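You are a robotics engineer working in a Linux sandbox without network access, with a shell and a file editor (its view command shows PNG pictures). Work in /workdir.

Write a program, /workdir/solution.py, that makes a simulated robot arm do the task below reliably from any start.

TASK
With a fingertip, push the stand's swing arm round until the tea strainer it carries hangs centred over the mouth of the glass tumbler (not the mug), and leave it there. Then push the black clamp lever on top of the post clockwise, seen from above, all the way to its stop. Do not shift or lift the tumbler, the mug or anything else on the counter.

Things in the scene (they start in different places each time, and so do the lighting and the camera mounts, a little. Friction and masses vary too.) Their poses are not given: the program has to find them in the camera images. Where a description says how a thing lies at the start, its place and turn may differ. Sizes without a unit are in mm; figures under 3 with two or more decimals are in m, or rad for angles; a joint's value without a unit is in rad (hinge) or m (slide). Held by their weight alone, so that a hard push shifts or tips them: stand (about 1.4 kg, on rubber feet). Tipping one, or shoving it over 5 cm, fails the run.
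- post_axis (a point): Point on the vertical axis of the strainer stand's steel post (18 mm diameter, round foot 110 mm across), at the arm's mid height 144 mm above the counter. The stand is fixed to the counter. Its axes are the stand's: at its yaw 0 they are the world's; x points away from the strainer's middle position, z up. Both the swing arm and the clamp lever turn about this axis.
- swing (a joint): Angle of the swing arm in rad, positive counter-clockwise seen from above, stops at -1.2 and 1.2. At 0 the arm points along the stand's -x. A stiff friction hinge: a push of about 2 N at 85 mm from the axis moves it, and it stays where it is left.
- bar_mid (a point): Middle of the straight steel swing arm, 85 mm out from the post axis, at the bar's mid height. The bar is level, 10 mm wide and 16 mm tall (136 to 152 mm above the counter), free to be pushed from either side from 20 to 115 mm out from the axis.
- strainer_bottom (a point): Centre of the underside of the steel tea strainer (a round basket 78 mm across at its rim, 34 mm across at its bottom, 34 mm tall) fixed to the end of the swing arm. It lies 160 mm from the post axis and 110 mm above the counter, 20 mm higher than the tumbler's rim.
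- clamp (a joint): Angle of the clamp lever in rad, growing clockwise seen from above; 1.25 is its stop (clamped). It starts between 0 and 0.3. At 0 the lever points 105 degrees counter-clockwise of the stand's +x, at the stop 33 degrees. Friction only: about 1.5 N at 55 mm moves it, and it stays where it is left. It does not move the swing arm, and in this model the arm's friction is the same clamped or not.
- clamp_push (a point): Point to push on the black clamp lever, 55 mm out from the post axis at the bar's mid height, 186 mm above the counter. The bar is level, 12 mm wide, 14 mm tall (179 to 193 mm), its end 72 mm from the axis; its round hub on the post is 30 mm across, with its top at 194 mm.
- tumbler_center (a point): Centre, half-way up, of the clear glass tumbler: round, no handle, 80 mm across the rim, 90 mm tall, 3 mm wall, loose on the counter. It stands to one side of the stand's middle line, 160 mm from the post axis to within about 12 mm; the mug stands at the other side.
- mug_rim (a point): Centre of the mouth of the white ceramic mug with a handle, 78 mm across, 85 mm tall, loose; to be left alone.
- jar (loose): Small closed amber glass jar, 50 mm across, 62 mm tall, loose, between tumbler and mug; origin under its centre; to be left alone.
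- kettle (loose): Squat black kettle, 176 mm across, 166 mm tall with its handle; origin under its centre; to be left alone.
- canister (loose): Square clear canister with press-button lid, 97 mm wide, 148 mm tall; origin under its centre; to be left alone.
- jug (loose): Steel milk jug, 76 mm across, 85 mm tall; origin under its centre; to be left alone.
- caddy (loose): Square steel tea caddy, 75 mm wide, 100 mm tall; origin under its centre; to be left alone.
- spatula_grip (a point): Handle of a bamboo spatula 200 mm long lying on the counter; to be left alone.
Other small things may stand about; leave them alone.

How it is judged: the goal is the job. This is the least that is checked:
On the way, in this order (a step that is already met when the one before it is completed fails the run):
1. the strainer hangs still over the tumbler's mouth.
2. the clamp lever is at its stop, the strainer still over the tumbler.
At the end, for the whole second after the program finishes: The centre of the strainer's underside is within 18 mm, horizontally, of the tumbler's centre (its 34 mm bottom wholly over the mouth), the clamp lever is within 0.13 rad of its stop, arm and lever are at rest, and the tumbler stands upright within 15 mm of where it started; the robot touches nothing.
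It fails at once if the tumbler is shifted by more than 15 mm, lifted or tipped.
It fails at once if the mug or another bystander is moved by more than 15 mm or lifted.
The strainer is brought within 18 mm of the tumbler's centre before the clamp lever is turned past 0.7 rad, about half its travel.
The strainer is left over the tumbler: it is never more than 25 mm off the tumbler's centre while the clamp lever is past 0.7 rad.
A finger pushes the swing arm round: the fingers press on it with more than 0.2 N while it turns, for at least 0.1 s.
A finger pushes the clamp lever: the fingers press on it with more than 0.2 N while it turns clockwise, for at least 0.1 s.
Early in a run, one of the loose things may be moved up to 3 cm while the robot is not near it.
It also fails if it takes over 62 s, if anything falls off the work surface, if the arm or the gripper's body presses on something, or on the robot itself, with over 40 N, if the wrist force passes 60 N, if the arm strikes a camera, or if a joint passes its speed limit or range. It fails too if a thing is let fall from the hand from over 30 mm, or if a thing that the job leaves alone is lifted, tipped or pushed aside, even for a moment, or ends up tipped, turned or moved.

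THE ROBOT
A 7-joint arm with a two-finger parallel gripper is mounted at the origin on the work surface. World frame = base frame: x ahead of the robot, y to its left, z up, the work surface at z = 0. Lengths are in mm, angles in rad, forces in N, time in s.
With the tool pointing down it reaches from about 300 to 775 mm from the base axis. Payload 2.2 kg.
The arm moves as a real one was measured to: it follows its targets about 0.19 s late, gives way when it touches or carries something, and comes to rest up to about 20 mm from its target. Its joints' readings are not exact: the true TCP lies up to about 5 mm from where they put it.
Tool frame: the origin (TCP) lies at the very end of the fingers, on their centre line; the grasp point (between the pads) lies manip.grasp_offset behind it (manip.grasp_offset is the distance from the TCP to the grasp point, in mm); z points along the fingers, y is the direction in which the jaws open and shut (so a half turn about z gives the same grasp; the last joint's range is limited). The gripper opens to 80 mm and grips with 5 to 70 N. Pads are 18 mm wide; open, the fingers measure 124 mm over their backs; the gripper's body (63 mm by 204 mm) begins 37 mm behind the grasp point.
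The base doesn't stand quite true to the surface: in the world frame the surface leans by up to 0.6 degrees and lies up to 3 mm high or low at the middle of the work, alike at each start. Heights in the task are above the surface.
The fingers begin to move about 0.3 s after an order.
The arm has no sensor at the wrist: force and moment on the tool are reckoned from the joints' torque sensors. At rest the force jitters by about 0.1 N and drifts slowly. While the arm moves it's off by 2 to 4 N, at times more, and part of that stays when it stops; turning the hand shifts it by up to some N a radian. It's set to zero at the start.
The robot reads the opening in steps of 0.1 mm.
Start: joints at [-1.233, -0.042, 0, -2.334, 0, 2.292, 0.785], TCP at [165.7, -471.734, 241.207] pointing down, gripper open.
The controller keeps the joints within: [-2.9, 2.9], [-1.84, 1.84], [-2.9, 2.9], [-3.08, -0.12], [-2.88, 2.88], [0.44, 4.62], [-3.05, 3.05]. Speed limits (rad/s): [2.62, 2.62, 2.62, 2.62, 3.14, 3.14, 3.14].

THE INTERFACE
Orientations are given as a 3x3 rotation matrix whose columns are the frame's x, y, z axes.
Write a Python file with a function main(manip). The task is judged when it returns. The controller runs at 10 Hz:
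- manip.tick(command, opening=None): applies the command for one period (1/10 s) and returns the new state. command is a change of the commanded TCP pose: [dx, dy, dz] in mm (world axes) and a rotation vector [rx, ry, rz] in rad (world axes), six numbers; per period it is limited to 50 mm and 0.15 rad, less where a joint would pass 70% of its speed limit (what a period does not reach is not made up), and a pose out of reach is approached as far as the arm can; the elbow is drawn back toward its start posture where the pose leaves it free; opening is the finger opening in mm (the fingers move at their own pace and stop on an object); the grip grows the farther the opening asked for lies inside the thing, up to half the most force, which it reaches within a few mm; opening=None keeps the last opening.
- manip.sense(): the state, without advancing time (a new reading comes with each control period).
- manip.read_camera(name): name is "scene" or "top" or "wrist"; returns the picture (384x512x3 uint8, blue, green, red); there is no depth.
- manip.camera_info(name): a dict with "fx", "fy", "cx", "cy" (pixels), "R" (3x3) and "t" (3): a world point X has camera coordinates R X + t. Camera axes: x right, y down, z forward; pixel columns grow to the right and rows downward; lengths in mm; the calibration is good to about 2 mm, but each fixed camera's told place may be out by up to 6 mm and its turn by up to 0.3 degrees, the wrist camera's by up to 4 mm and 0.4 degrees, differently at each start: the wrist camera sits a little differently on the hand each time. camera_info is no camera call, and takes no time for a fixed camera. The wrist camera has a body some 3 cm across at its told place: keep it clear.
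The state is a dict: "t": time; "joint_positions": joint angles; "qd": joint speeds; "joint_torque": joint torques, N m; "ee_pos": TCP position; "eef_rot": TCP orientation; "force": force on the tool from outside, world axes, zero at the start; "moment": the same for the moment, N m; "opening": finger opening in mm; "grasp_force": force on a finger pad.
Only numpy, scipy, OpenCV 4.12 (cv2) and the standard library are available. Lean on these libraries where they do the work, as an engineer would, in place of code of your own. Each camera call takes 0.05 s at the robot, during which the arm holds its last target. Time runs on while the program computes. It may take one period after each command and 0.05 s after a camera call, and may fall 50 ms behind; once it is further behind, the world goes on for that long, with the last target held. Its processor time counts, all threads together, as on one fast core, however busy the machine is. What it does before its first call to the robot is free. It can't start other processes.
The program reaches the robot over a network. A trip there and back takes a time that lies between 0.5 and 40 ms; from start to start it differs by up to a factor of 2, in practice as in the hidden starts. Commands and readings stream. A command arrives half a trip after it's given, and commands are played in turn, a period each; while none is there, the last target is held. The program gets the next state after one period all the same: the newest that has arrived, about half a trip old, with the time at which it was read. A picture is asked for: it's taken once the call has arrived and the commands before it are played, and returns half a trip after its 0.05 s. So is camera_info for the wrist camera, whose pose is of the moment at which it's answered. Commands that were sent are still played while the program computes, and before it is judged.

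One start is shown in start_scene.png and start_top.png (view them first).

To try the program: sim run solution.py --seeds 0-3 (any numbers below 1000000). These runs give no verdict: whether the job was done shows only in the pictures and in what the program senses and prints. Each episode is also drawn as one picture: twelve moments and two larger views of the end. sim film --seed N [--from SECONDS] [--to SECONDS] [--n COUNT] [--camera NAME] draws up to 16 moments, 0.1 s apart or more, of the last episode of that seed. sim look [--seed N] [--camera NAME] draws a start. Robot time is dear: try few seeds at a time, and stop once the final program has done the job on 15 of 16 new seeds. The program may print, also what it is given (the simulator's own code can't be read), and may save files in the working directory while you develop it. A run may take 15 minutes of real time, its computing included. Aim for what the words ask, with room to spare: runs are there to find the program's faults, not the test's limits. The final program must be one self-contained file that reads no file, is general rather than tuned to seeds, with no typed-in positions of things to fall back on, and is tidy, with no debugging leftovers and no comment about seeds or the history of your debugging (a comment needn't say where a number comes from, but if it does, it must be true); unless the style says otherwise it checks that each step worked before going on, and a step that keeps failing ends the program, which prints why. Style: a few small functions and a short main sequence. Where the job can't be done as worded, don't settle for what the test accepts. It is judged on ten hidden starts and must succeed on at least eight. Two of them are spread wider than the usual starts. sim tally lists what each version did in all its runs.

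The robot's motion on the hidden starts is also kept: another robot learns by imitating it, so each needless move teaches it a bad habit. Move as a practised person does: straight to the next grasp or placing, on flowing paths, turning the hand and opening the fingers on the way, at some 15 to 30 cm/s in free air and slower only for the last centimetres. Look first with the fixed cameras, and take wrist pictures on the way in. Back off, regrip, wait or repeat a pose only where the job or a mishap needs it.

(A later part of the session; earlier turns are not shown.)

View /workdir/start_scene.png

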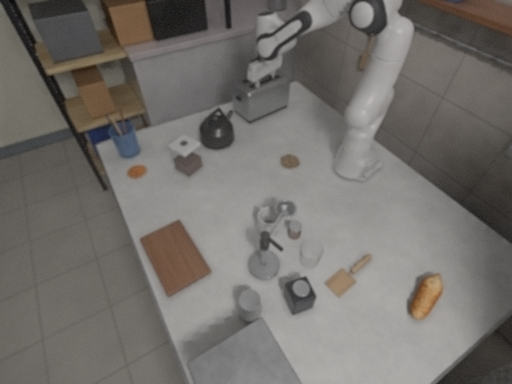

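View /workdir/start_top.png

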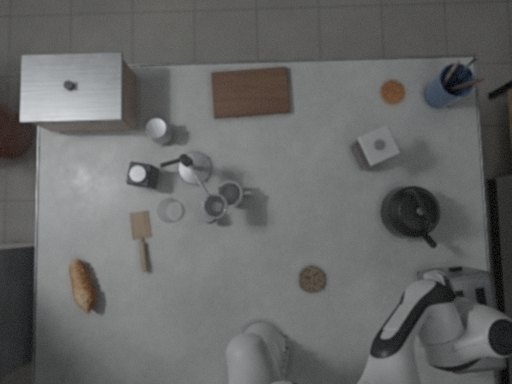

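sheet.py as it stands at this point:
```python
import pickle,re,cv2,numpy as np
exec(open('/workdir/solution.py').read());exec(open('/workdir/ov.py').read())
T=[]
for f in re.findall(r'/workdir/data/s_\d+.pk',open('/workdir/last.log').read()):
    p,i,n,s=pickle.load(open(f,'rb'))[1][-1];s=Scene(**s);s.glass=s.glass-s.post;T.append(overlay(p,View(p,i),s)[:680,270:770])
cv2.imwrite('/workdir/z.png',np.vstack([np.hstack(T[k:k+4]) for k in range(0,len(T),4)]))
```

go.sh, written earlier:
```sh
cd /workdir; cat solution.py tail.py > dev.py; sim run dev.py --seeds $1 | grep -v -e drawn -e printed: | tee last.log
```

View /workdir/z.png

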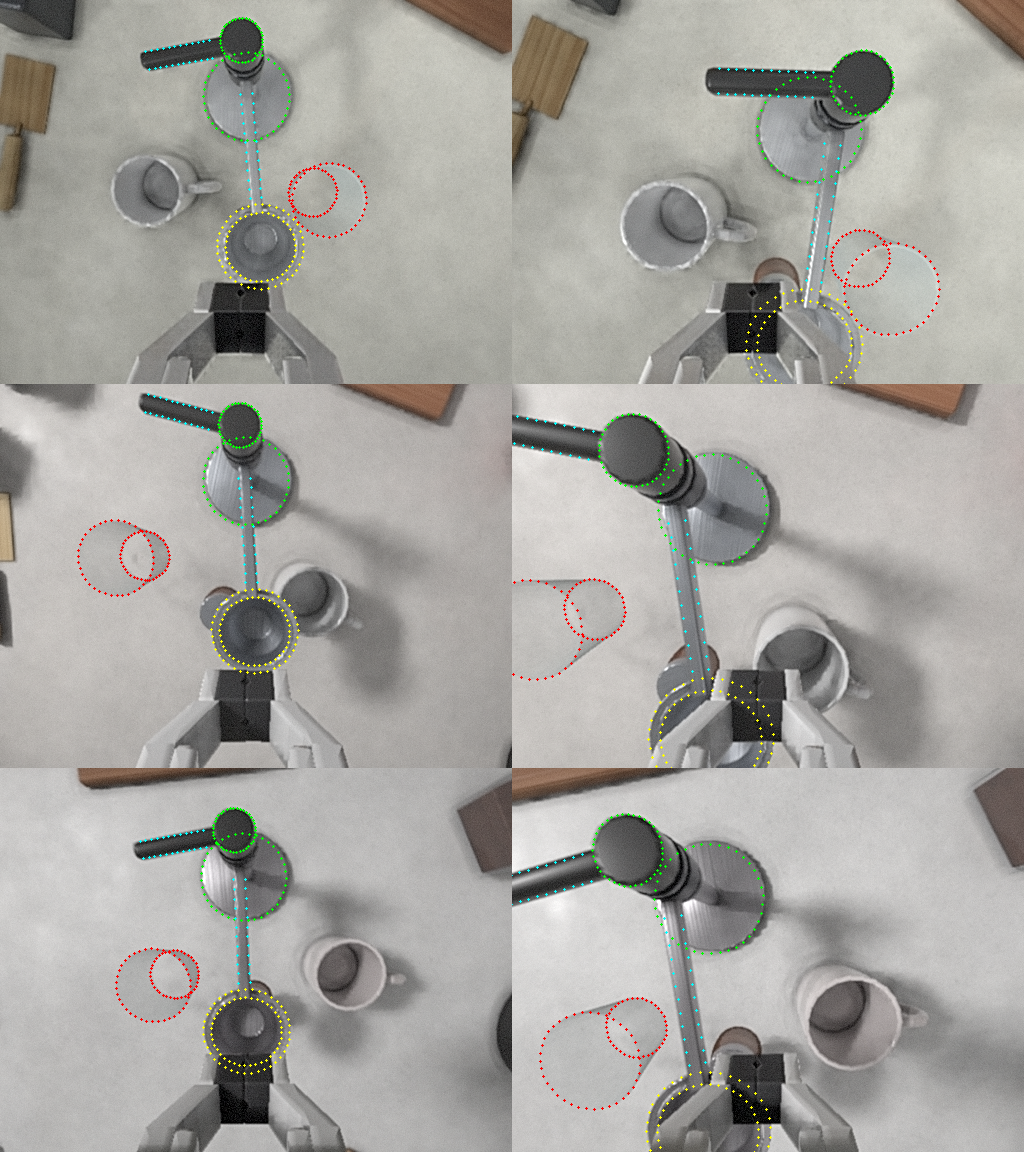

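```bash
cd /workdir && bash go.sh 300-303 2>&1 | cut -c1-150; cp last.log l300.txt; bash go.sh 304-307 | cut -c1-150; cp last.log l304.txt; cat l300.txt l304.txt > last.log; python3 sheet.py
```

```text
seed 300: ran (15.31 s, 0.07 s of it while the program computed)
  peaks (forces smoothed over 0.04 s; joint_speed as a share of its limit): {'wrist_N': 2.39, 'joint_speed': 0.5}
    27 stand True [583.4  58.4  -2.5] arm 2.961 lever 1.606 val 3.29 
       glass None val 0.58 [471.9 175.1  -2.5] r 161.4 b 2.333
    35 stand True [581.9  63.2  -2.2] arm 2.969 lever 1.615 val 2.76 side -99.4 miss 96.9
       glass None val 0.60 [469.9 179.4  -2.2] r 161.4 b 2.338
    56 touch ahead 0.052 val 1.01 [2.589, -0.575, -4.375]
    72 stand True [582.3  63.5  -3.5] arm 2.332 lever 1.615 val 2.97 side 1.4 miss 2.0
    95 touch ahead 0.004 val 1.04 [1.025, -0.5, 2.0]
       clamp 0.695 range 0.51 0.97
    110 felt True at 1.226 lags [2.6 3.  3.4 3.7 3.9 4.4 5.8] M [22, 22, 22, 26, 25, 43, 48]
    120 stand True [579.7  58.9  -6.8] arm 2.312 lever 0.461 val 3.17 side -0.5 miss 3.0
       clamp 1.239 range 1.05 1.51
    clamped, with the strainer about 5 mm from the tumbler's centre
    T 12.6
    CHECK side 0.1 radial 3.4 val 0.23 total 3.4 glass_shift 4.6
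    /workdir/data/s_1799221542420.pk
seed 301: ran (14.85 s, 0.07 s of it while the program computed)
  peaks (forces smoothed over 0.04 s; joint_speed as a share of its limit): {'wrist_N': 2.43, 'joint_speed': 0.59}
    21 stand True [ 616.  -163.    -3.8] arm 3.488 lever 2.144 val 3.08 
       glass None val 0.68 [ 538.4 -306.6   -3.8] r 163.2 b 4.217
    29 stand True [ 618.6 -161.6   -8.2] arm 3.496 lever 2.153 val 2.79 side 113.9 miss 113.6
       glass None val 0.58 [ 539.3 -307.5   -8.2] r 166.1 b 4.215
    52 touch ahead 0.034 val 0.96 [4.06, 1.175, -1.25]
    64 stand True [ 616.5 -161.7   -8. ] arm 4.235 lever 2.153 val 2.81 side -1.4 miss 5.2
    85 touch ahead -0.025 val 0.92 [1.555, 0.075, 0.0]
       clamp 0.628 range 0.52 0.98
    98 felt True at 1.259 lags [2.4 1.5 1.1 1.  1.  1.2 1.7] M [26, 23, 27, 28, 29, 43, 42]
    108 stand True [ 616.3 -162.4   -7.5] arm 4.199 lever 0.927 val 2.93 side 4.2 miss 6.0
       clamp 1.24 range 1.11 1.57
    clamped, with the strainer about 7 mm from the tumbler's centre
    T 11.5
    CHECK side 0.9 radial 3.6 val 0.25 total 3.8 glass_shift 2.9
    /workdir/data/s_1799221541448.pk
seed 302: ran (15.24 s, 0.08 s of it while the program computed)
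  peaks (forces smoothed over 0.04 s; joint_speed as a share of its limit): {'wrist_N': 2.5, 'joint_speed': 0.51}
    28 stand True [616.7  63.2  -2.8] arm 3.055 lever 1.377 val 3.13 
       glass None val 0.81 [512.7 178.3  -2.8] r 155.1 b 2.305
    36 stand True [615.7  68.3  -4. ] arm 3.068 lever 1.377 val 2.43 side -119.2 miss 113.4
       glass None val 0.60 [510.1 183.2  -4. ] r 156.1 b 2.314
    60 touch ahead 0.041 val 1.07 [2.555, -2.725, -5.125]
    75 stand True [618.2  69.2  -5. ] arm 2.327 lever 1.383 val 2.89 side 0.4 miss 2.9
    97 touch ahead 0.041 val 0.97 [0.846, 1.425, 2.0]
       clamp 0.812 range 0.46 0.92
    110 felt True at 1.245 lags [3.8 4.2 4.6 5.  5.3 5.6 6.8] M [7, 12, 13, 17, 25, 22, 44]
    120 stand True [615.5  65.   -7.5] arm 2.309 lever 0.416 val 3.17 side -1.6 miss 2.3
       clamp 1.224 range 0.87 1.33
    clamped, with the strainer about 4 mm from the tumbler's centre
    T 12.6
    CHECK side -0.3 radial -2.9 val 0.35 total 2.9 glass_shift 6.1
    /workdir/data/s_1799221542426.pk
seed 303: ran (15.42 s, 0.07 s of it while the program computed)
  peaks (forces smoothed over 0.04 s; joint_speed as a share of its limit): {'wrist_N': 2.19, 'joint_speed': 0.52}
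    28 stand True [674.3 -52.7   0.2] arm 2.489 lever 1.019 val 2.68 
       glass None val 0.77 [515.7 -87.5   0.2] r 162.4 b 3.357
    36 stand True [672.9 -52.2  -2.5] arm 2.485 lever 1.022 val 2.38 side 140.4 miss 136.5
       glass None val 0.65 [514.3 -85.2  -2.5] r 162.0 b 3.347
    63 touch ahead 0.004 val 0.93 [3.186, 1.9, -2.75]
    77 stand True [670.  -54.9  -4. ] arm 3.354 lever 1.367 val 2.93 side -3.3 miss 3.5
    97 touch ahead -0.109 val 0.89 [0.669, -3.675, 0.0]
       clamp 0.983 range 0.62 1.08
    107 felt True at 1.273 lags [2.  2.1 2.1 2.1 2.1 2.3 3. ] M [62, 60, 70, 60, 59, 77, 73]
    117 stand True [662.7 -58.7  -4.8] arm 3.334 lever 0.397 val 2.05 side -2.6 miss 9.6
       clamp 1.226 range 0.87 1.33
    clamped, with the strainer about 1 mm from the tumbler's centre
    T 12.2
    CHECK side -1.9 radial 0.5 val 0.28 total 1.9 glass_shift 3.6
    /workdir/data/s_1799221545165.pk
4 run
seed 304: ran (15.91 s, 0.07 s of it while the program computed)
  peaks (forces smoothed over 0.04 s; joint_speed as a share of its limit): {'wrist_N': 3.34, 'joint_speed': 0.5}
    29 stand True [632.6 137.2  -3.5] arm 3.352 lever 1.854 val 3.05 
       glass None val 0.81 [499.8 232.   -3.5] r 163.1 b 2.521
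    37 stand True [630.6 141.1  -3. ] arm 3.364 lever 1.857 val 2.35 side -132.8 miss 128.8
       glass None val 0.59 [497.2 234.3  -3. ] r 162.7 b 2.531
    63 touch ahead 0.038 val 1.03 [2.769, -0.35, -3.25]
    79 stand True [631.1 139.4  -3.8] arm 2.526 lever 1.737 val 2.66 side -0.3 miss 4.2
    101 touch ahead -0.073 val 0.62 [1.084, -2.925, 0.0]
       clamp 0.728 range 0.57 1.03
    117 felt True at 1.259 lags [5.  5.5 6.1 6.4 6.3 6.4 7.3] M [26, 27, 24, 28, 24, 38, 39]
    127 stand True [627.9 132.6 -10. ] arm 2.489 lever 0.544 val 2.86 side -1.3 miss 5.8
       clamp 1.245 range 1.08 1.54
    clamped, with the strainer about 7 mm from the tumbler's centre
    T 13.2
    CHECK side 4.8 radial 4.9 val 0.33 total 6.9 glass_shift 6.6
    /workdir/data/s_1799221575289.pk
seed 305: ran (15.2 s, 0.13 s of it while the program computed)
  peaks (forces smoothed over 0.04 s; joint_speed as a share of its limit): {'wrist_N': 2.63, 'joint_speed': 0.62}
    24 stand True [627.9 -86.6  -3.5] arm 3.218 lever 1.758 val 3.20 
       glass None val 0.77 [ 502.1 -183.    -3.5] r 158.6 b 3.796
    31 stand True [629.9 -84.2  -5.2] arm 3.226 lever 1.767 val 2.89 side 91.8 miss 91.0
       glass None val 0.65 [ 503.5 -182.4   -5.2] r 160.0 b 3.802
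    51 touch ahead 0.025 val 1.03 [3.65, 1.0, -4.0]
    65 stand True [629.4 -83.8  -8.8] arm 3.833 lever 1.773 val 2.76 side -4.4 miss 4.4
    87 touch ahead -0.149 val 0.55 [1.051, -7.8, 2.0]
       clamp 0.762 range 0.64 1.10
    102 felt True at 1.295 lags [1.8 1.8 1.8 1.9 2.  2.1 3.1] M [19, 20, 23, 24, 23, 39, 39]
    112 stand True [623.7 -87.4  -9.2] arm 3.814 lever 0.559 val 2.55 side -0.5 miss 6.7
       clamp 1.229 range 1.11 1.57
    clamped, with the strainer about 1 mm from the tumbler's centre
    T 11.8
    CHECK side -5.6 radial 0.4 val 0.32 total 5.6 glass_shift 2.5
    /workdir/data/s_1799221573604.pk
seed 306: ran (15.55 s, 0.07 s of it while the program computed)
  peaks (forces smoothed over 0.04 s; joint_speed as a share of its limit): {'wrist_N': 3.43, 'joint_speed': 0.58}
    27 stand True [676.4  39.6  -3.5] arm 3.473 lever 2.196 val 3.03 
       glass None val 0.74 [ 603.8 -107.7   -3.5] r 164.2 b 4.254
    34 stand True [678.3  41.1  -7.2] arm 3.477 lever 2.199 val 2.64 side 123.4 miss 122.9
       glass None val 0.57 [ 605.5 -108.    -7.2] r 166.0 b 4.258
    59 touch ahead 0.049 val 1.01 [4.127, 1.825, 0.0]
    72 stand True [678.4  41.7 -10. ] arm 4.291 lever 2.205 val 2.68 side -5.2 miss 8.4
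    94 touch ahead -0.142 val 0.87 [1.513, -8.3, 2.0]
       clamp 0.757 range 0.61 1.07
    107 felt False at 1.307 lags [1.8 1.8 1.8 1.7 1.7 1.7 1.8] M [35, 32, 34, 31, 29, 30, 31]
    117 stand True [671.4  39.7  -7.8] arm 4.275 lever 0.991 val 2.88 side 2.8 miss 3.3
       clamp 1.237 range 1.12 1.58
    clamped, with the strainer about 7 mm from the tumbler's centre
    T 12.3
    CHECK side -8.1 radial 3.6 val 0.26 total 8.9 glass_shift 1.0
    /workdir/data/s_1799221574482.pk
seed 307: ran (15.15 s, 0.11 s of it while the program computed)
  peaks (forces smoothed over 0.04 s; joint_speed as a share of its limit): {'wrist_N': 2.62, 'joint_speed': 0.59}
    27 stand True [640.5  71.2  -3.2] arm 3.744 lever 2.057 val 2.98 
       glass None val 0.68 [587.4 -92.1  -3.2] r 171.7 b 4.398
    34 stand True [641.5  74.6  -5. ] arm 3.752 lever 2.063 val 2.68 side 103.6 miss 107.6
       glass None val 0.60 [588.2 -90.4  -5. ] r 173.4 b 4.400
    56 touch ahead 0.068 val 0.88 [4.295, 2.175, -4.0]
    67 stand True [639.7  77.2  -7.2] arm 4.428 lever 2.066 val 2.21 side -2.1 miss 15.5
    91 touch ahead -0.128 val 0.98 [1.372, -5.175, 0.0]
       clamp 0.959 range 0.61 1.07
    102 felt True at 1.298 lags [1.5 1.4 1.3 1.2 1.1 1.5 2.3] M [37, 41, 30, 35, 34, 54, 64]
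    112 stand True [636.3  68.4  -6.5] arm 4.381 lever 1.050 val 2.58 side 6.0 miss 8.5
       clamp 1.24 range 0.89 1.35
    clamped, with the strainer about 16 mm from the tumbler's centre
    T 11.8
    CHECK side 0.6 radial 11.3 val 0.20 total 11.3 glass_shift 0.5
    /workdir/data/s_1799221573570.pk
4 run
```

View /workdir/z.png

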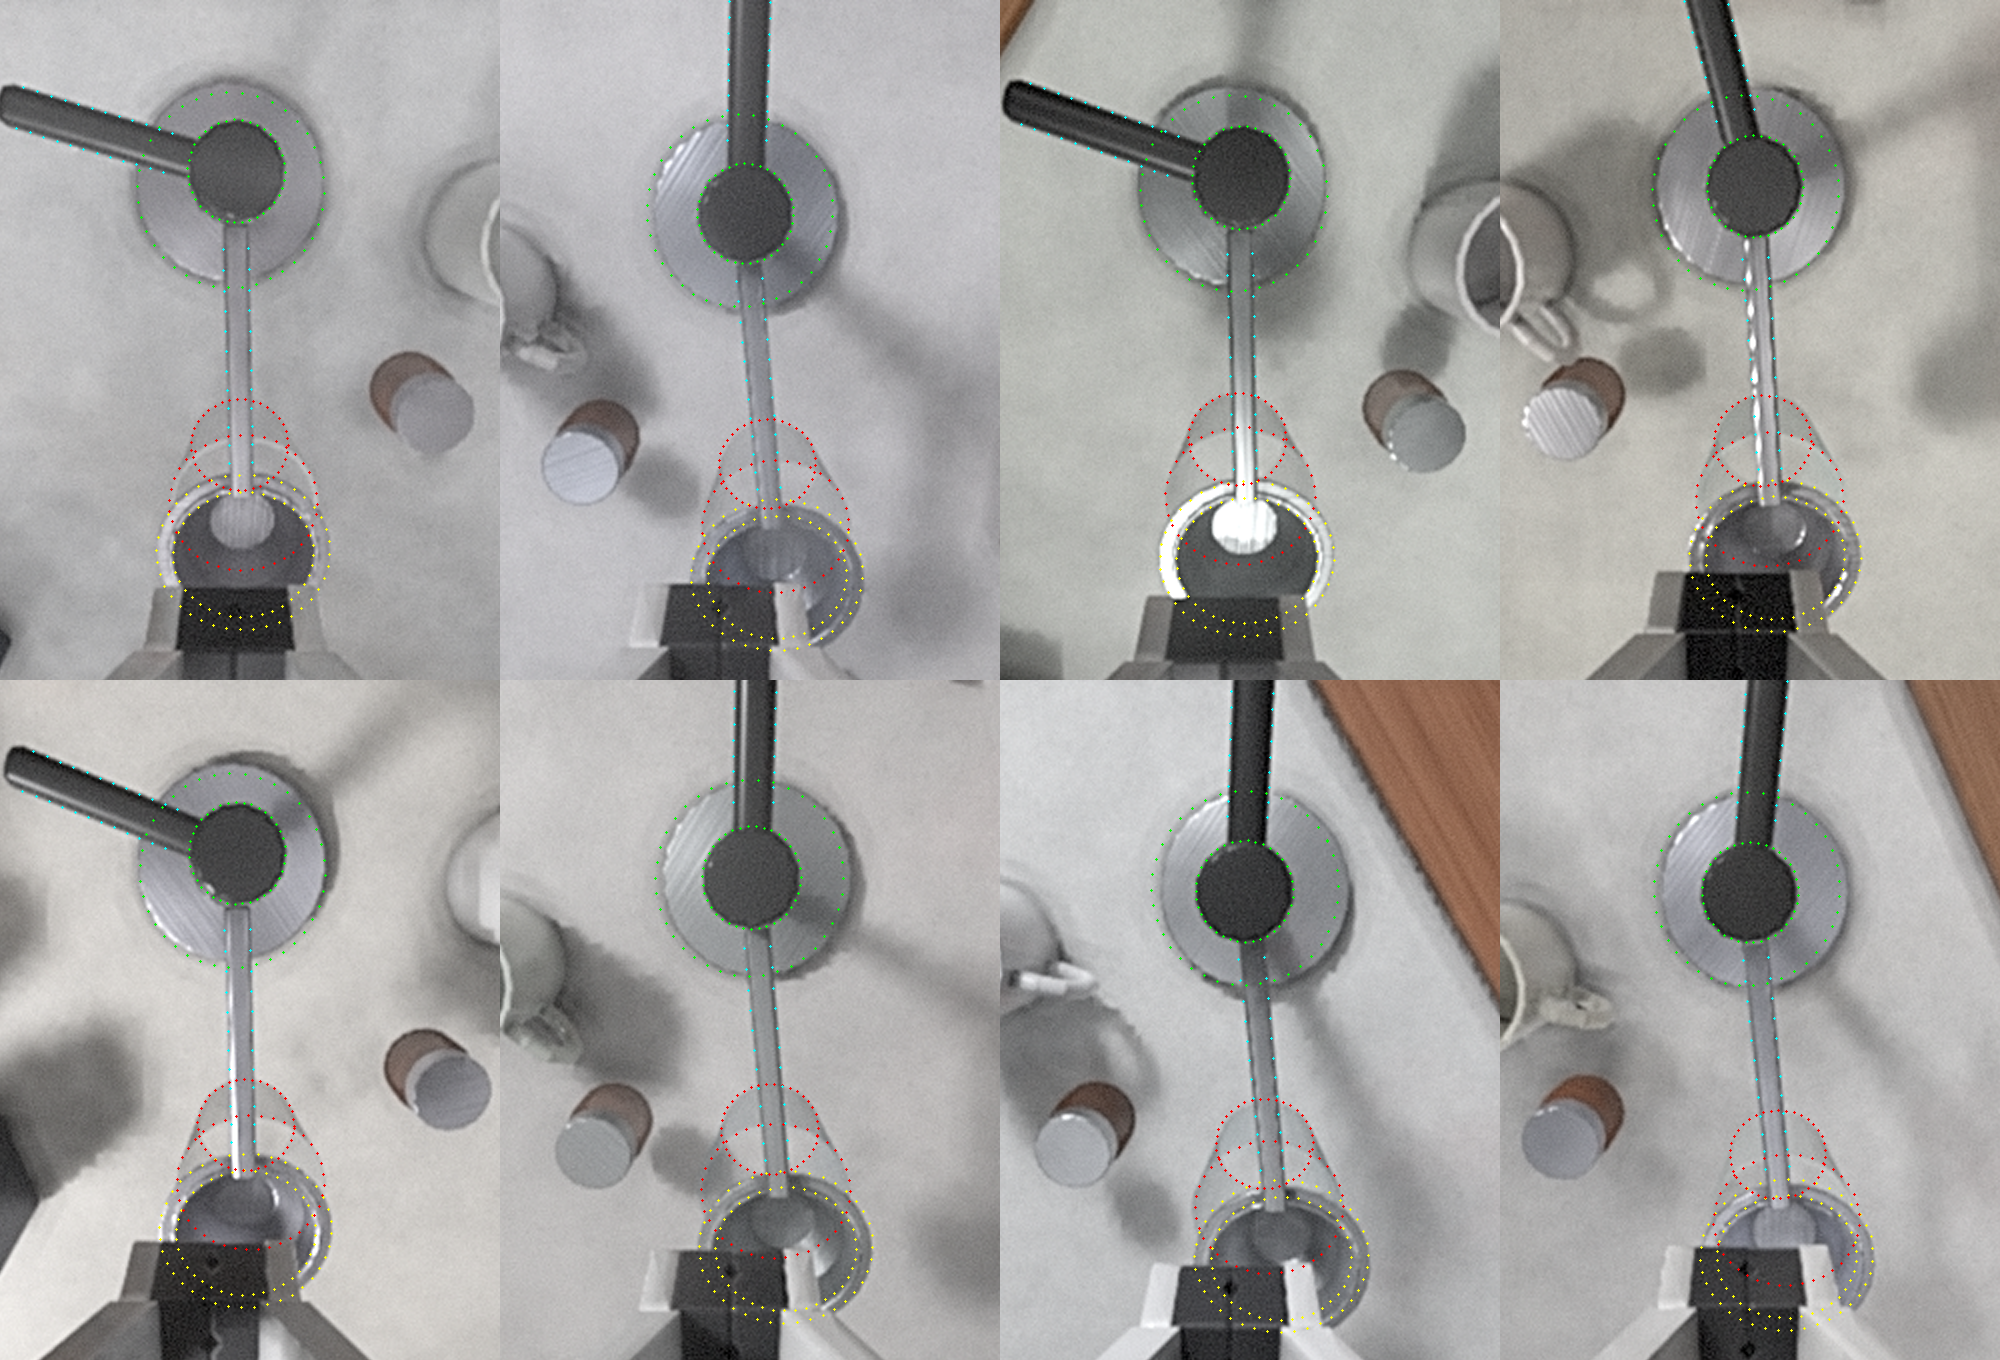

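```bash
cd /workdir && bash go.sh 308-311 2>&1 | cut -c1-150; cp last.log l308.txt; python3 sheet.py; sim run solution.py --seeds 312-315
```

```text
seed 308: ran (15.62 s, 0.07 s of it while the program computed)
  peaks (forces smoothed over 0.04 s; joint_speed as a share of its limit): {'wrist_N': 2.23, 'joint_speed': 0.38}
    26 stand True [676.7 -11.1  -2. ] arm 3.308 lever 1.576 val 3.20 
       glass None val 0.82 [554.4  80.1  -2. ] r 152.6 b 2.500
    34 stand True [674.8  -8.7  -1. ] arm 3.312 lever 1.582 val 2.41 side -129.0 miss 121.8
       glass None val 0.73 [553.   81.5  -1. ] r 151.5 b 2.504
    59 touch ahead 0.065 val 0.78 [2.77, -3.075, -4.0]
    76 stand True [673.7  -4.6  -6.2] arm 2.543 lever 1.213 val 2.26 side -3.3 miss 12.1
    97 touch ahead -0.044 val 0.82 [0.571, 0.075, 0.0]
       clamp 0.882 range 0.56 1.02
    112 felt False at 1.301 lags [6.3 6.1 5.9 5.9 5.8 5.8 6.2] M [57, 44, 36, 29, 20, 27, 43]
    122 stand True [667.2 -13.8  -8. ] arm 2.514 lever 0.205 val 2.77 side -11.0 miss 15.5
       clamp 1.23 range 0.90 1.36
    clamped, with the strainer about 12 mm from the tumbler's centre
    T 12.7
    CHECK side -0.9 radial -10.2 val 0.39 total 10.2 glass_shift 6.5
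    /workdir/data/s_1799221613615.pk
seed 309: ran (14.66 s, 0.09 s of it while the program computed)
  peaks (forces smoothed over 0.04 s; joint_speed as a share of its limit): {'wrist_N': 3.57, 'joint_speed': 0.51}
    25 stand True [613.3 -10.4  -3.2] arm 3.230 lever 1.992 val 2.91 
       glass None val 0.82 [467.   58.4  -3.2] r 161.6 b 2.702
    33 stand True [612.8  -6.4  -3.5] arm 3.235 lever 1.995 val 2.78 side -81.8 miss 80.8
       glass None val 0.60 [466.1  61.8  -3.5] r 161.8 b 2.706
    52 touch ahead 0.028 val 0.86 [2.894, -2.475, -4.375]
    67 stand True [614.3  -7.1  -5.2] arm 2.718 lever 1.998 val 2.92 side -1.9 miss 3.9
    89 touch ahead -0.121 val 0.88 [1.302, -7.075, 2.0]
       clamp 0.801 range 0.62 1.08
    104 felt False at 1.303 lags [2.9 3.3 3.6 3.9 4.1 4.4 4.7] M [20, 21, 19, 19, 20, 21, 29]
    114 stand True [610.2 -14.2  -8.5] arm 2.697 lever 0.841 val 3.41 side -6.5 miss 7.2
       clamp 1.246 range 1.06 1.52
    clamped, with the strainer about 4 mm from the tumbler's centre
    T 12.0
    CHECK side -1.3 radial 4.4 val 0.35 total 4.6 glass_shift 4.7
    /workdir/data/s_1799221612279.pk
seed 310: ran (14.61 s, 0.06 s of it while the program computed)
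  peaks (forces smoothed over 0.04 s; joint_speed as a share of its limit): {'wrist_N': 3.01, 'joint_speed': 0.49}
    28 stand True [652.6  18.8  -2.2] arm 2.845 lever 1.651 val 2.97 
       glass None val 0.52 [534.7 119.9  -2.2] r 155.4 b 2.433
    36 stand True [650.4  20.9  -4. ] arm 2.842 lever 1.660 val 2.70 side -65.4 miss 63.8
       glass None val 0.45 [531.8 121.6  -4. ] r 155.6 b 2.437
    52 touch ahead 0.028 val 0.83 [2.657, -1.75, -2.0]
    67 stand True [651.7  19.8  -3.8] arm 2.433 lever 1.666 val 2.66 side 0.7 miss 2.8
    89 touch ahead -0.080 val 0.86 [1.009, -4.725, 2.0]
       clamp 0.777 range 0.58 1.04
    104 felt True at 1.274 lags [3.3 3.5 3.7 4.  4.2 4.6 6.1] M [31, 25, 6, -6, -3, 29, 23]
    114 stand True [646.9  13.7  -8.8] arm 2.412 lever 0.547 val 3.30 side -3.7 miss 4.3
       clamp 1.233 range 1.02 1.48
    clamped, with the strainer about 5 mm from the tumbler's centre
    T 11.9
    CHECK side 3.3 radial -3.7 val 0.22 total 4.9 glass_shift 8.2
    /workdir/data/s_1799221616580.pk
seed 311: ran (16.25 s, 0.07 s of it while the program computed)
  peaks (forces smoothed over 0.04 s; joint_speed as a share of its limit): {'wrist_N': 3.03, 'joint_speed': 0.49}
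    29 stand True [671.7 120.5  -5.5] arm 3.632 lever 1.873 val 3.07 
       glass None val 0.80 [526.7 196.8  -5.5] r 163.9 b 2.657
    37 stand True [669.3 123.4  -5.5] arm 3.640 lever 1.879 val 2.48 side -155.8 miss 149.9
       glass None val 0.51 [524.7 197.9  -5.5] r 162.7 b 2.666
    66 touch ahead 0.053 val 1.03 [2.914, -1.775, -5.875]
    83 stand True [671.4 124.1  -7.8] arm 2.700 lever 1.867 val 2.61 side -3.9 miss 5.8
    106 touch ahead -0.062 val 0.59 [1.226, -2.0, 0.0]
       clamp 0.816 range 0.56 1.02
    120 felt True at 1.248 lags [3.8 4.5 5.1 5.4 5.4 5.4 6.7] M [74, 57, 59, 49, 46, 82, 69]
    130 stand True [667.5 117.5  -8.8] arm 2.665 lever 0.791 val 3.05 side -5.9 miss 7.1
       clamp 1.231 range 0.96 1.42
    clamped, with the strainer about 5 mm from the tumbler's centre
    T 13.6
    CHECK side -1.5 radial 8.1 val 0.34 total 8.3 glass_shift 3.5
    /workdir/data/s_1799221614074.pk
4 run
seed 312: ran (12.92 s, 0.12 s of it while the program computed)
  peaks (forces smoothed over 0.04 s; joint_speed as a share of its limit): {'wrist_N': 3.68, 'joint_speed': 0.62}
  printed:
    clamped, with the strainer about 10 mm from the tumbler's centre
seed 313: ran (13.36 s, 0.09 s of it while the program computed)
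  peaks (forces smoothed over 0.04 s; joint_speed as a share of its limit): {'wrist_N': 2.95, 'joint_speed': 0.48}
  printed:
    clamped, with the strainer about 3 mm from the tumbler's centre
seed 314: ran (13.98 s, 0.08 s of it while the program computed)
  peaks (forces smoothed over 0.04 s; joint_speed as a share of its limit): {'wrist_N': 2.86, 'joint_speed': 0.48}
  printed:
    clamped, with the strainer about 4 mm from the tumbler's centre
seed 315: ran (13.45 s, 0.18 s of it while the program computed)
  peaks (forces smoothed over 0.04 s; joint_speed as a share of its limit): {'wrist_N': 2.23, 'joint_speed': 0.49}
  printed:
    clamped, with the strainer about 5 mm from the tumbler's centre
seed 312 drawn, picture: /workdir/pics/film_126_312.png
seed 313 drawn, picture: /workdir/pics/film_126_313.png
seed 314 drawn, picture: /workdir/pics/film_126_314.png
seed 315 drawn, picture: /workdir/pics/film_126_315.png
4 run
```

View /workdir/z.png

View /workdir/pics/film_126_312.png

```bash
cd /workdir && sim tally | tail -15; python3 -c "
import cv2,numpy as np
I=[cv2.imread('pics/film_126_%d.png'%s) for s in (313,314,315)];print(I[0].shape)
cv2.imwrite('z2.png',np.vstack([i[int(i.shape[0]*.58):] for i in I]))"
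```

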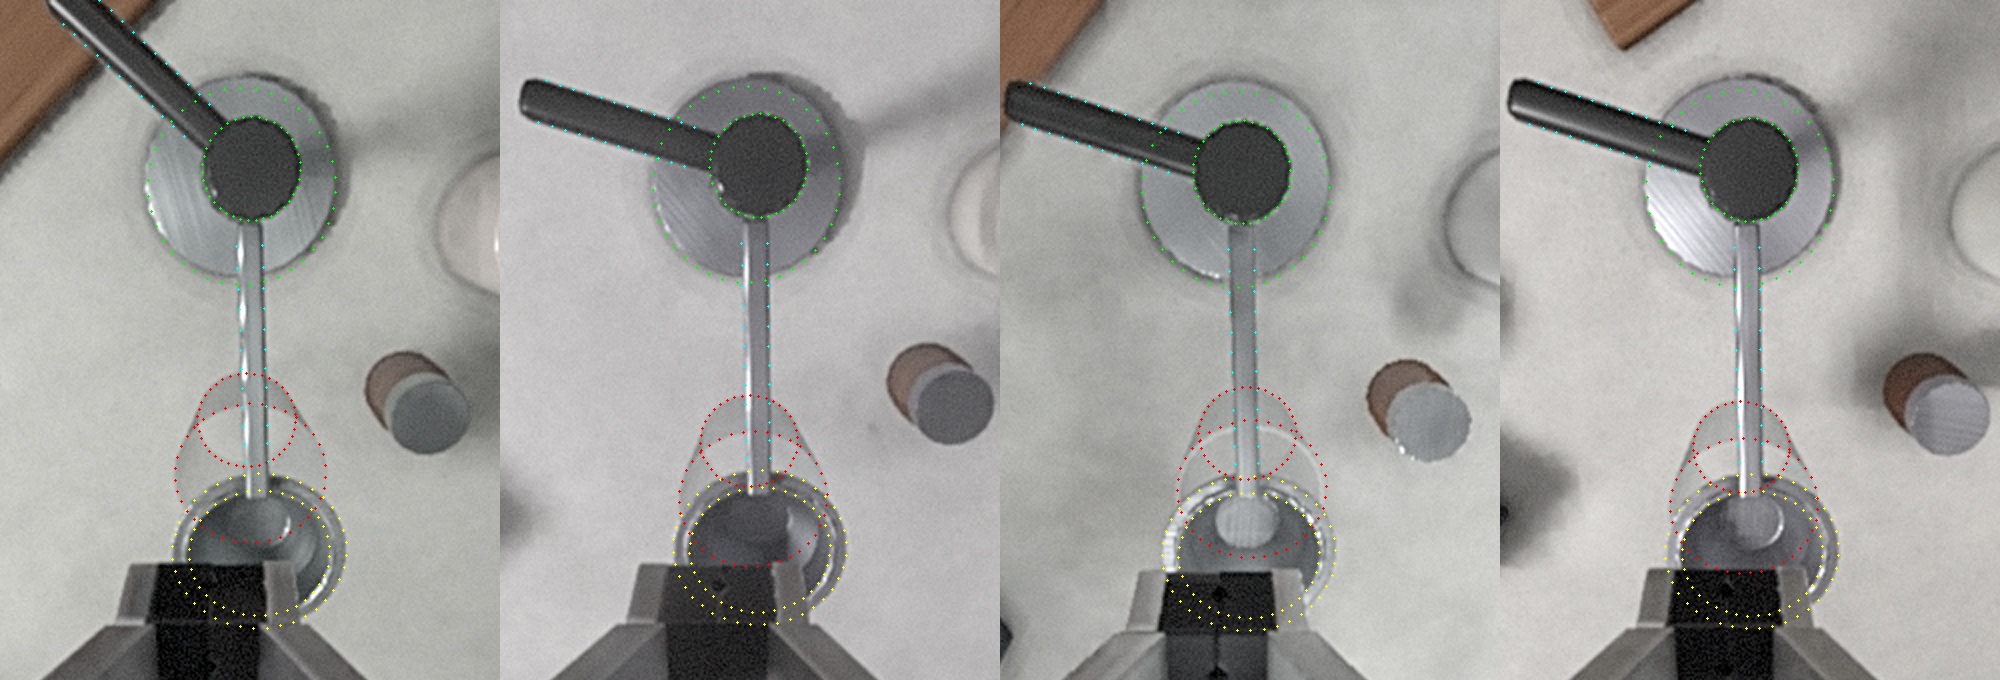

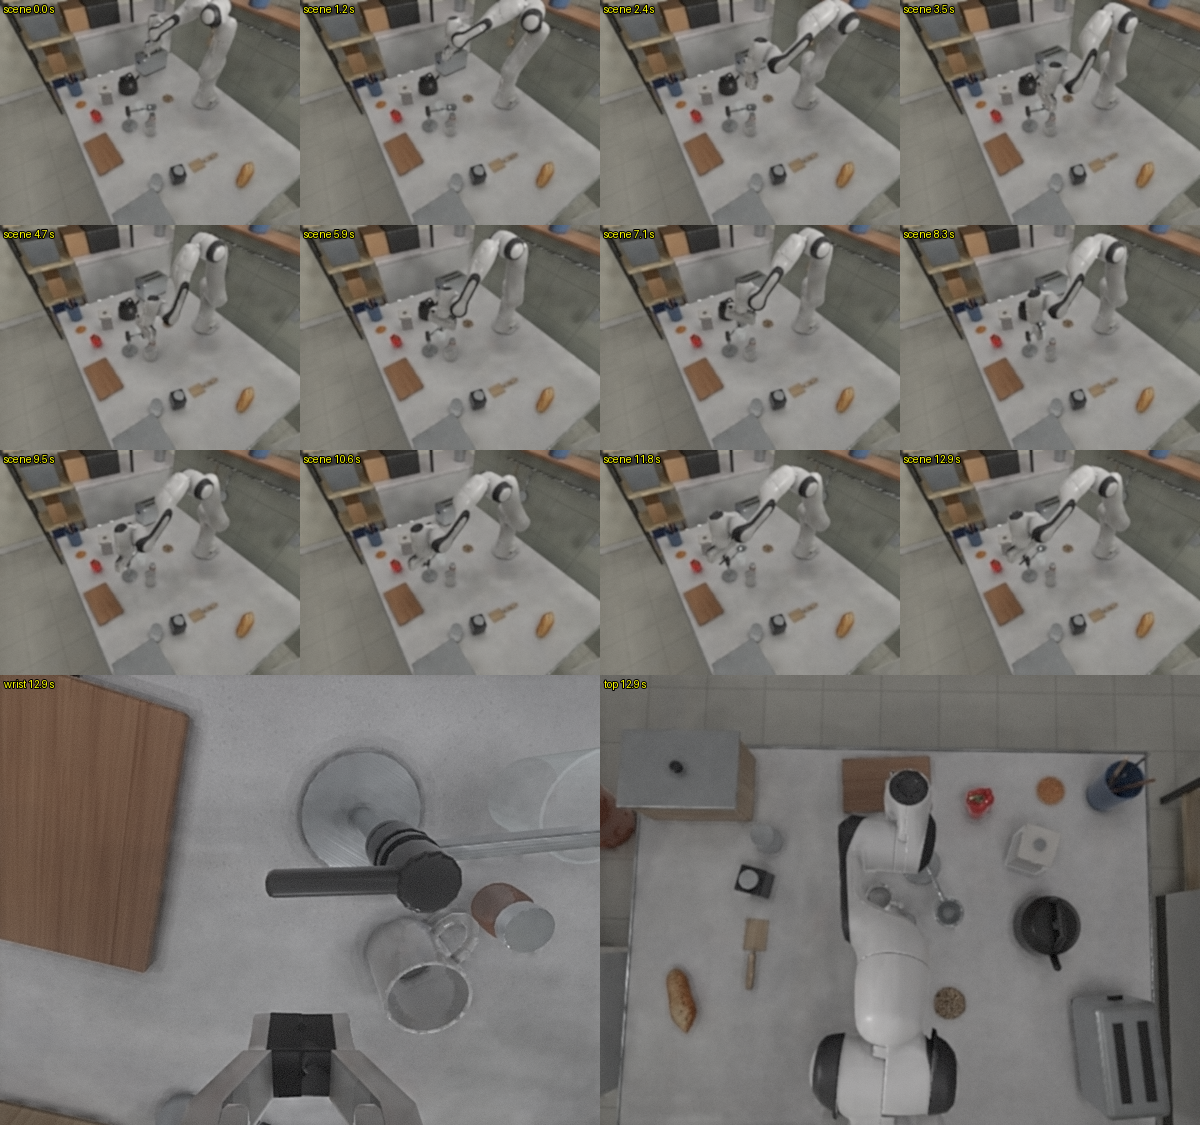

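```text
versions 1-8: 54 runs
version 9, dev.py: 6 runs, on seeds 3-8; peak wrist force 5 N, highest fall 0 mm, largest shift of a thing to be left alone 0 mm
version 10, dev.py: 6 runs, on seeds 3-8; peak wrist force 5 N, highest fall 0 mm, largest shift of a thing to be left alone 0 mm
version 11, dev.py: 6 runs, on seeds 3,5,7-10; peak wrist force 4 N, highest fall 0 mm, largest shift of a thing to be left alone 0 mm
version 12, dev2.py: 2 runs, on seeds 4,6; peak wrist force 3 N, highest fall 0 mm, largest shift of a thing to be left alone 0 mm
version 13, dev2.py: 2 runs, on seeds 9-10; peak wrist force 3 N, highest fall 0 mm, largest shift of a thing to be left alone 0 mm
version 14, dev2.py: 2 runs, on seeds 5,9; peak wrist force 3 N, highest fall 0 mm, largest shift of a thing to be left alone 0 mm
version 15, dev.py: 6 runs, on seeds 30-35; peak wrist force 4 N, highest fall 0 mm, largest shift of a thing to be left alone 0 mm
version 16, dev.py: 8 runs, on seeds 100-107; peak wrist force 4 N, highest fall 0 mm, largest shift of a thing to be left alone 0 mm
version 17, dev2.py: 3 runs, on seeds 101-102,105; peak wrist force 4 N, highest fall 0 mm, largest shift of a thing to be left alone 0 mm
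version 18, dev.py: 12 runs, on seeds 200-211; peak wrist force 4 N, highest fall 0 mm, largest shift of a thing to be left alone 0 mm
version 19, dev.py: 15 runs, on seeds 200,207,211,300-311; peak wrist force 4 N, highest fall 0 mm, largest shift of a thing to be left alone 0 mm
version 20, solution.py as it stands: 4 runs, on seeds 312-315; peak wrist force 4 N, highest fall 0 mm, largest shift of a thing to be left alone 0 mm
(1125, 1200, 3)
```

View /workdir/z2.png

```bash
cd /workdir && grep -n -i -e seed -e debug -e 'open(' -e pickle solution.py; grep -c . solution.py; grep -n print solution.py
```

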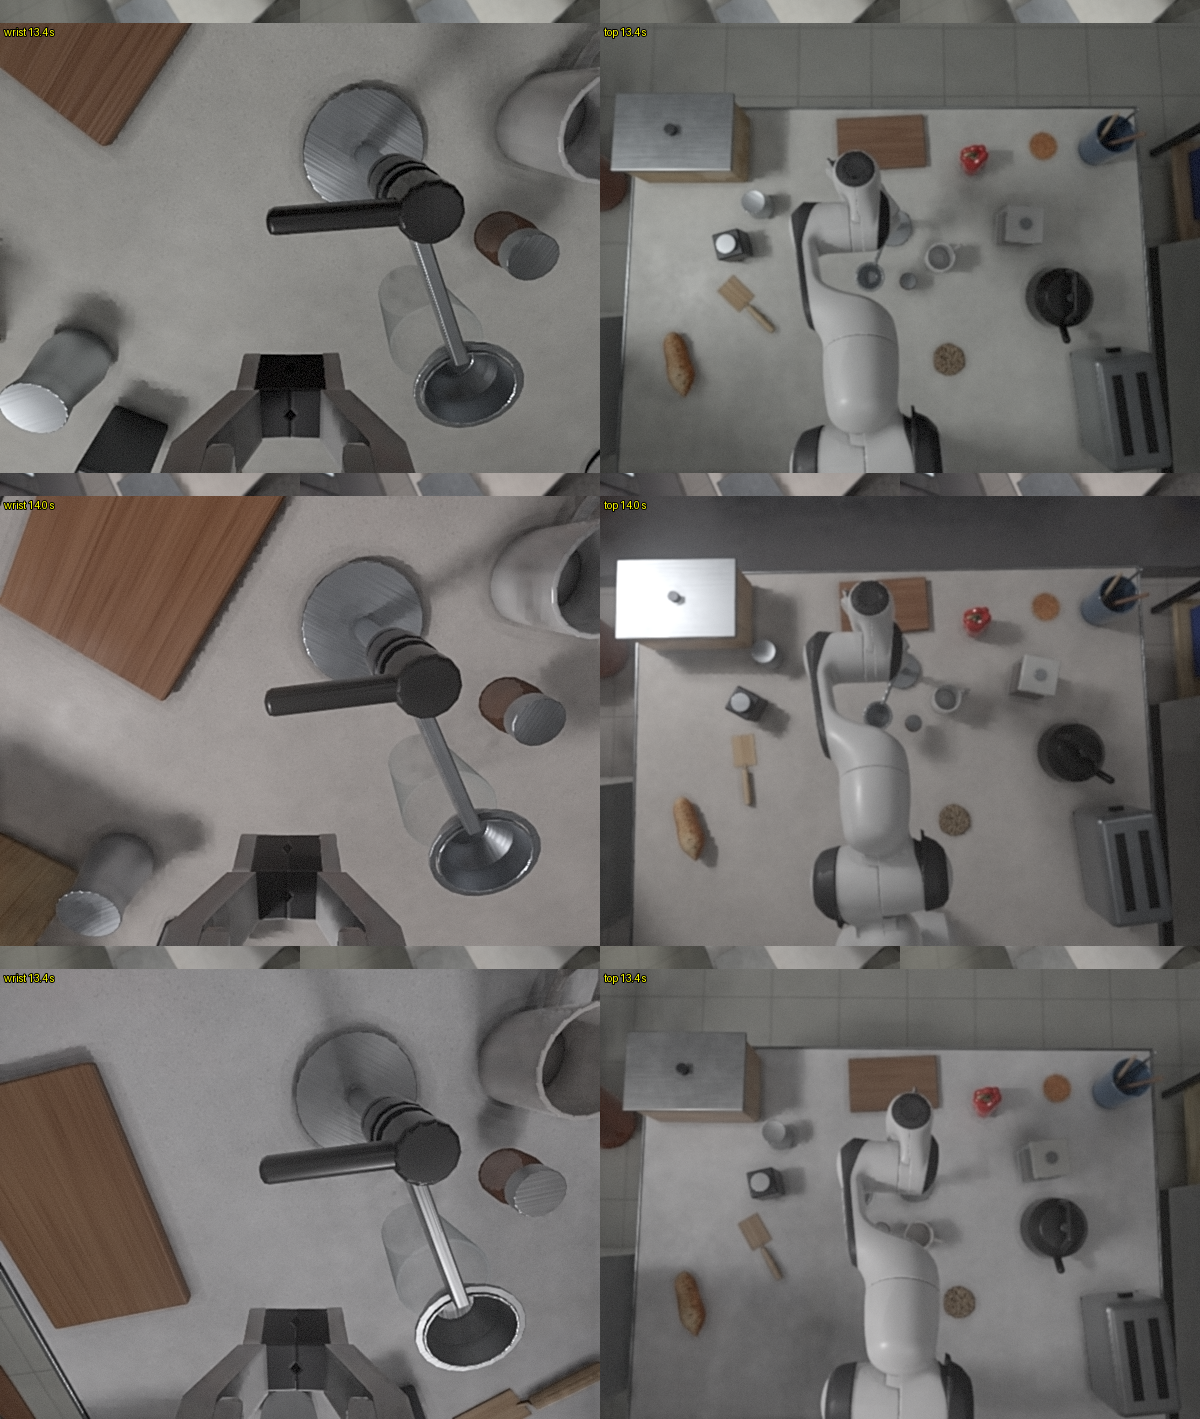

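```text
435
534:        print(f"clamped, with the strainer about {scene.miss():.0f} mm from the tumbler's centre")
536:        print("stopped:", why)
```

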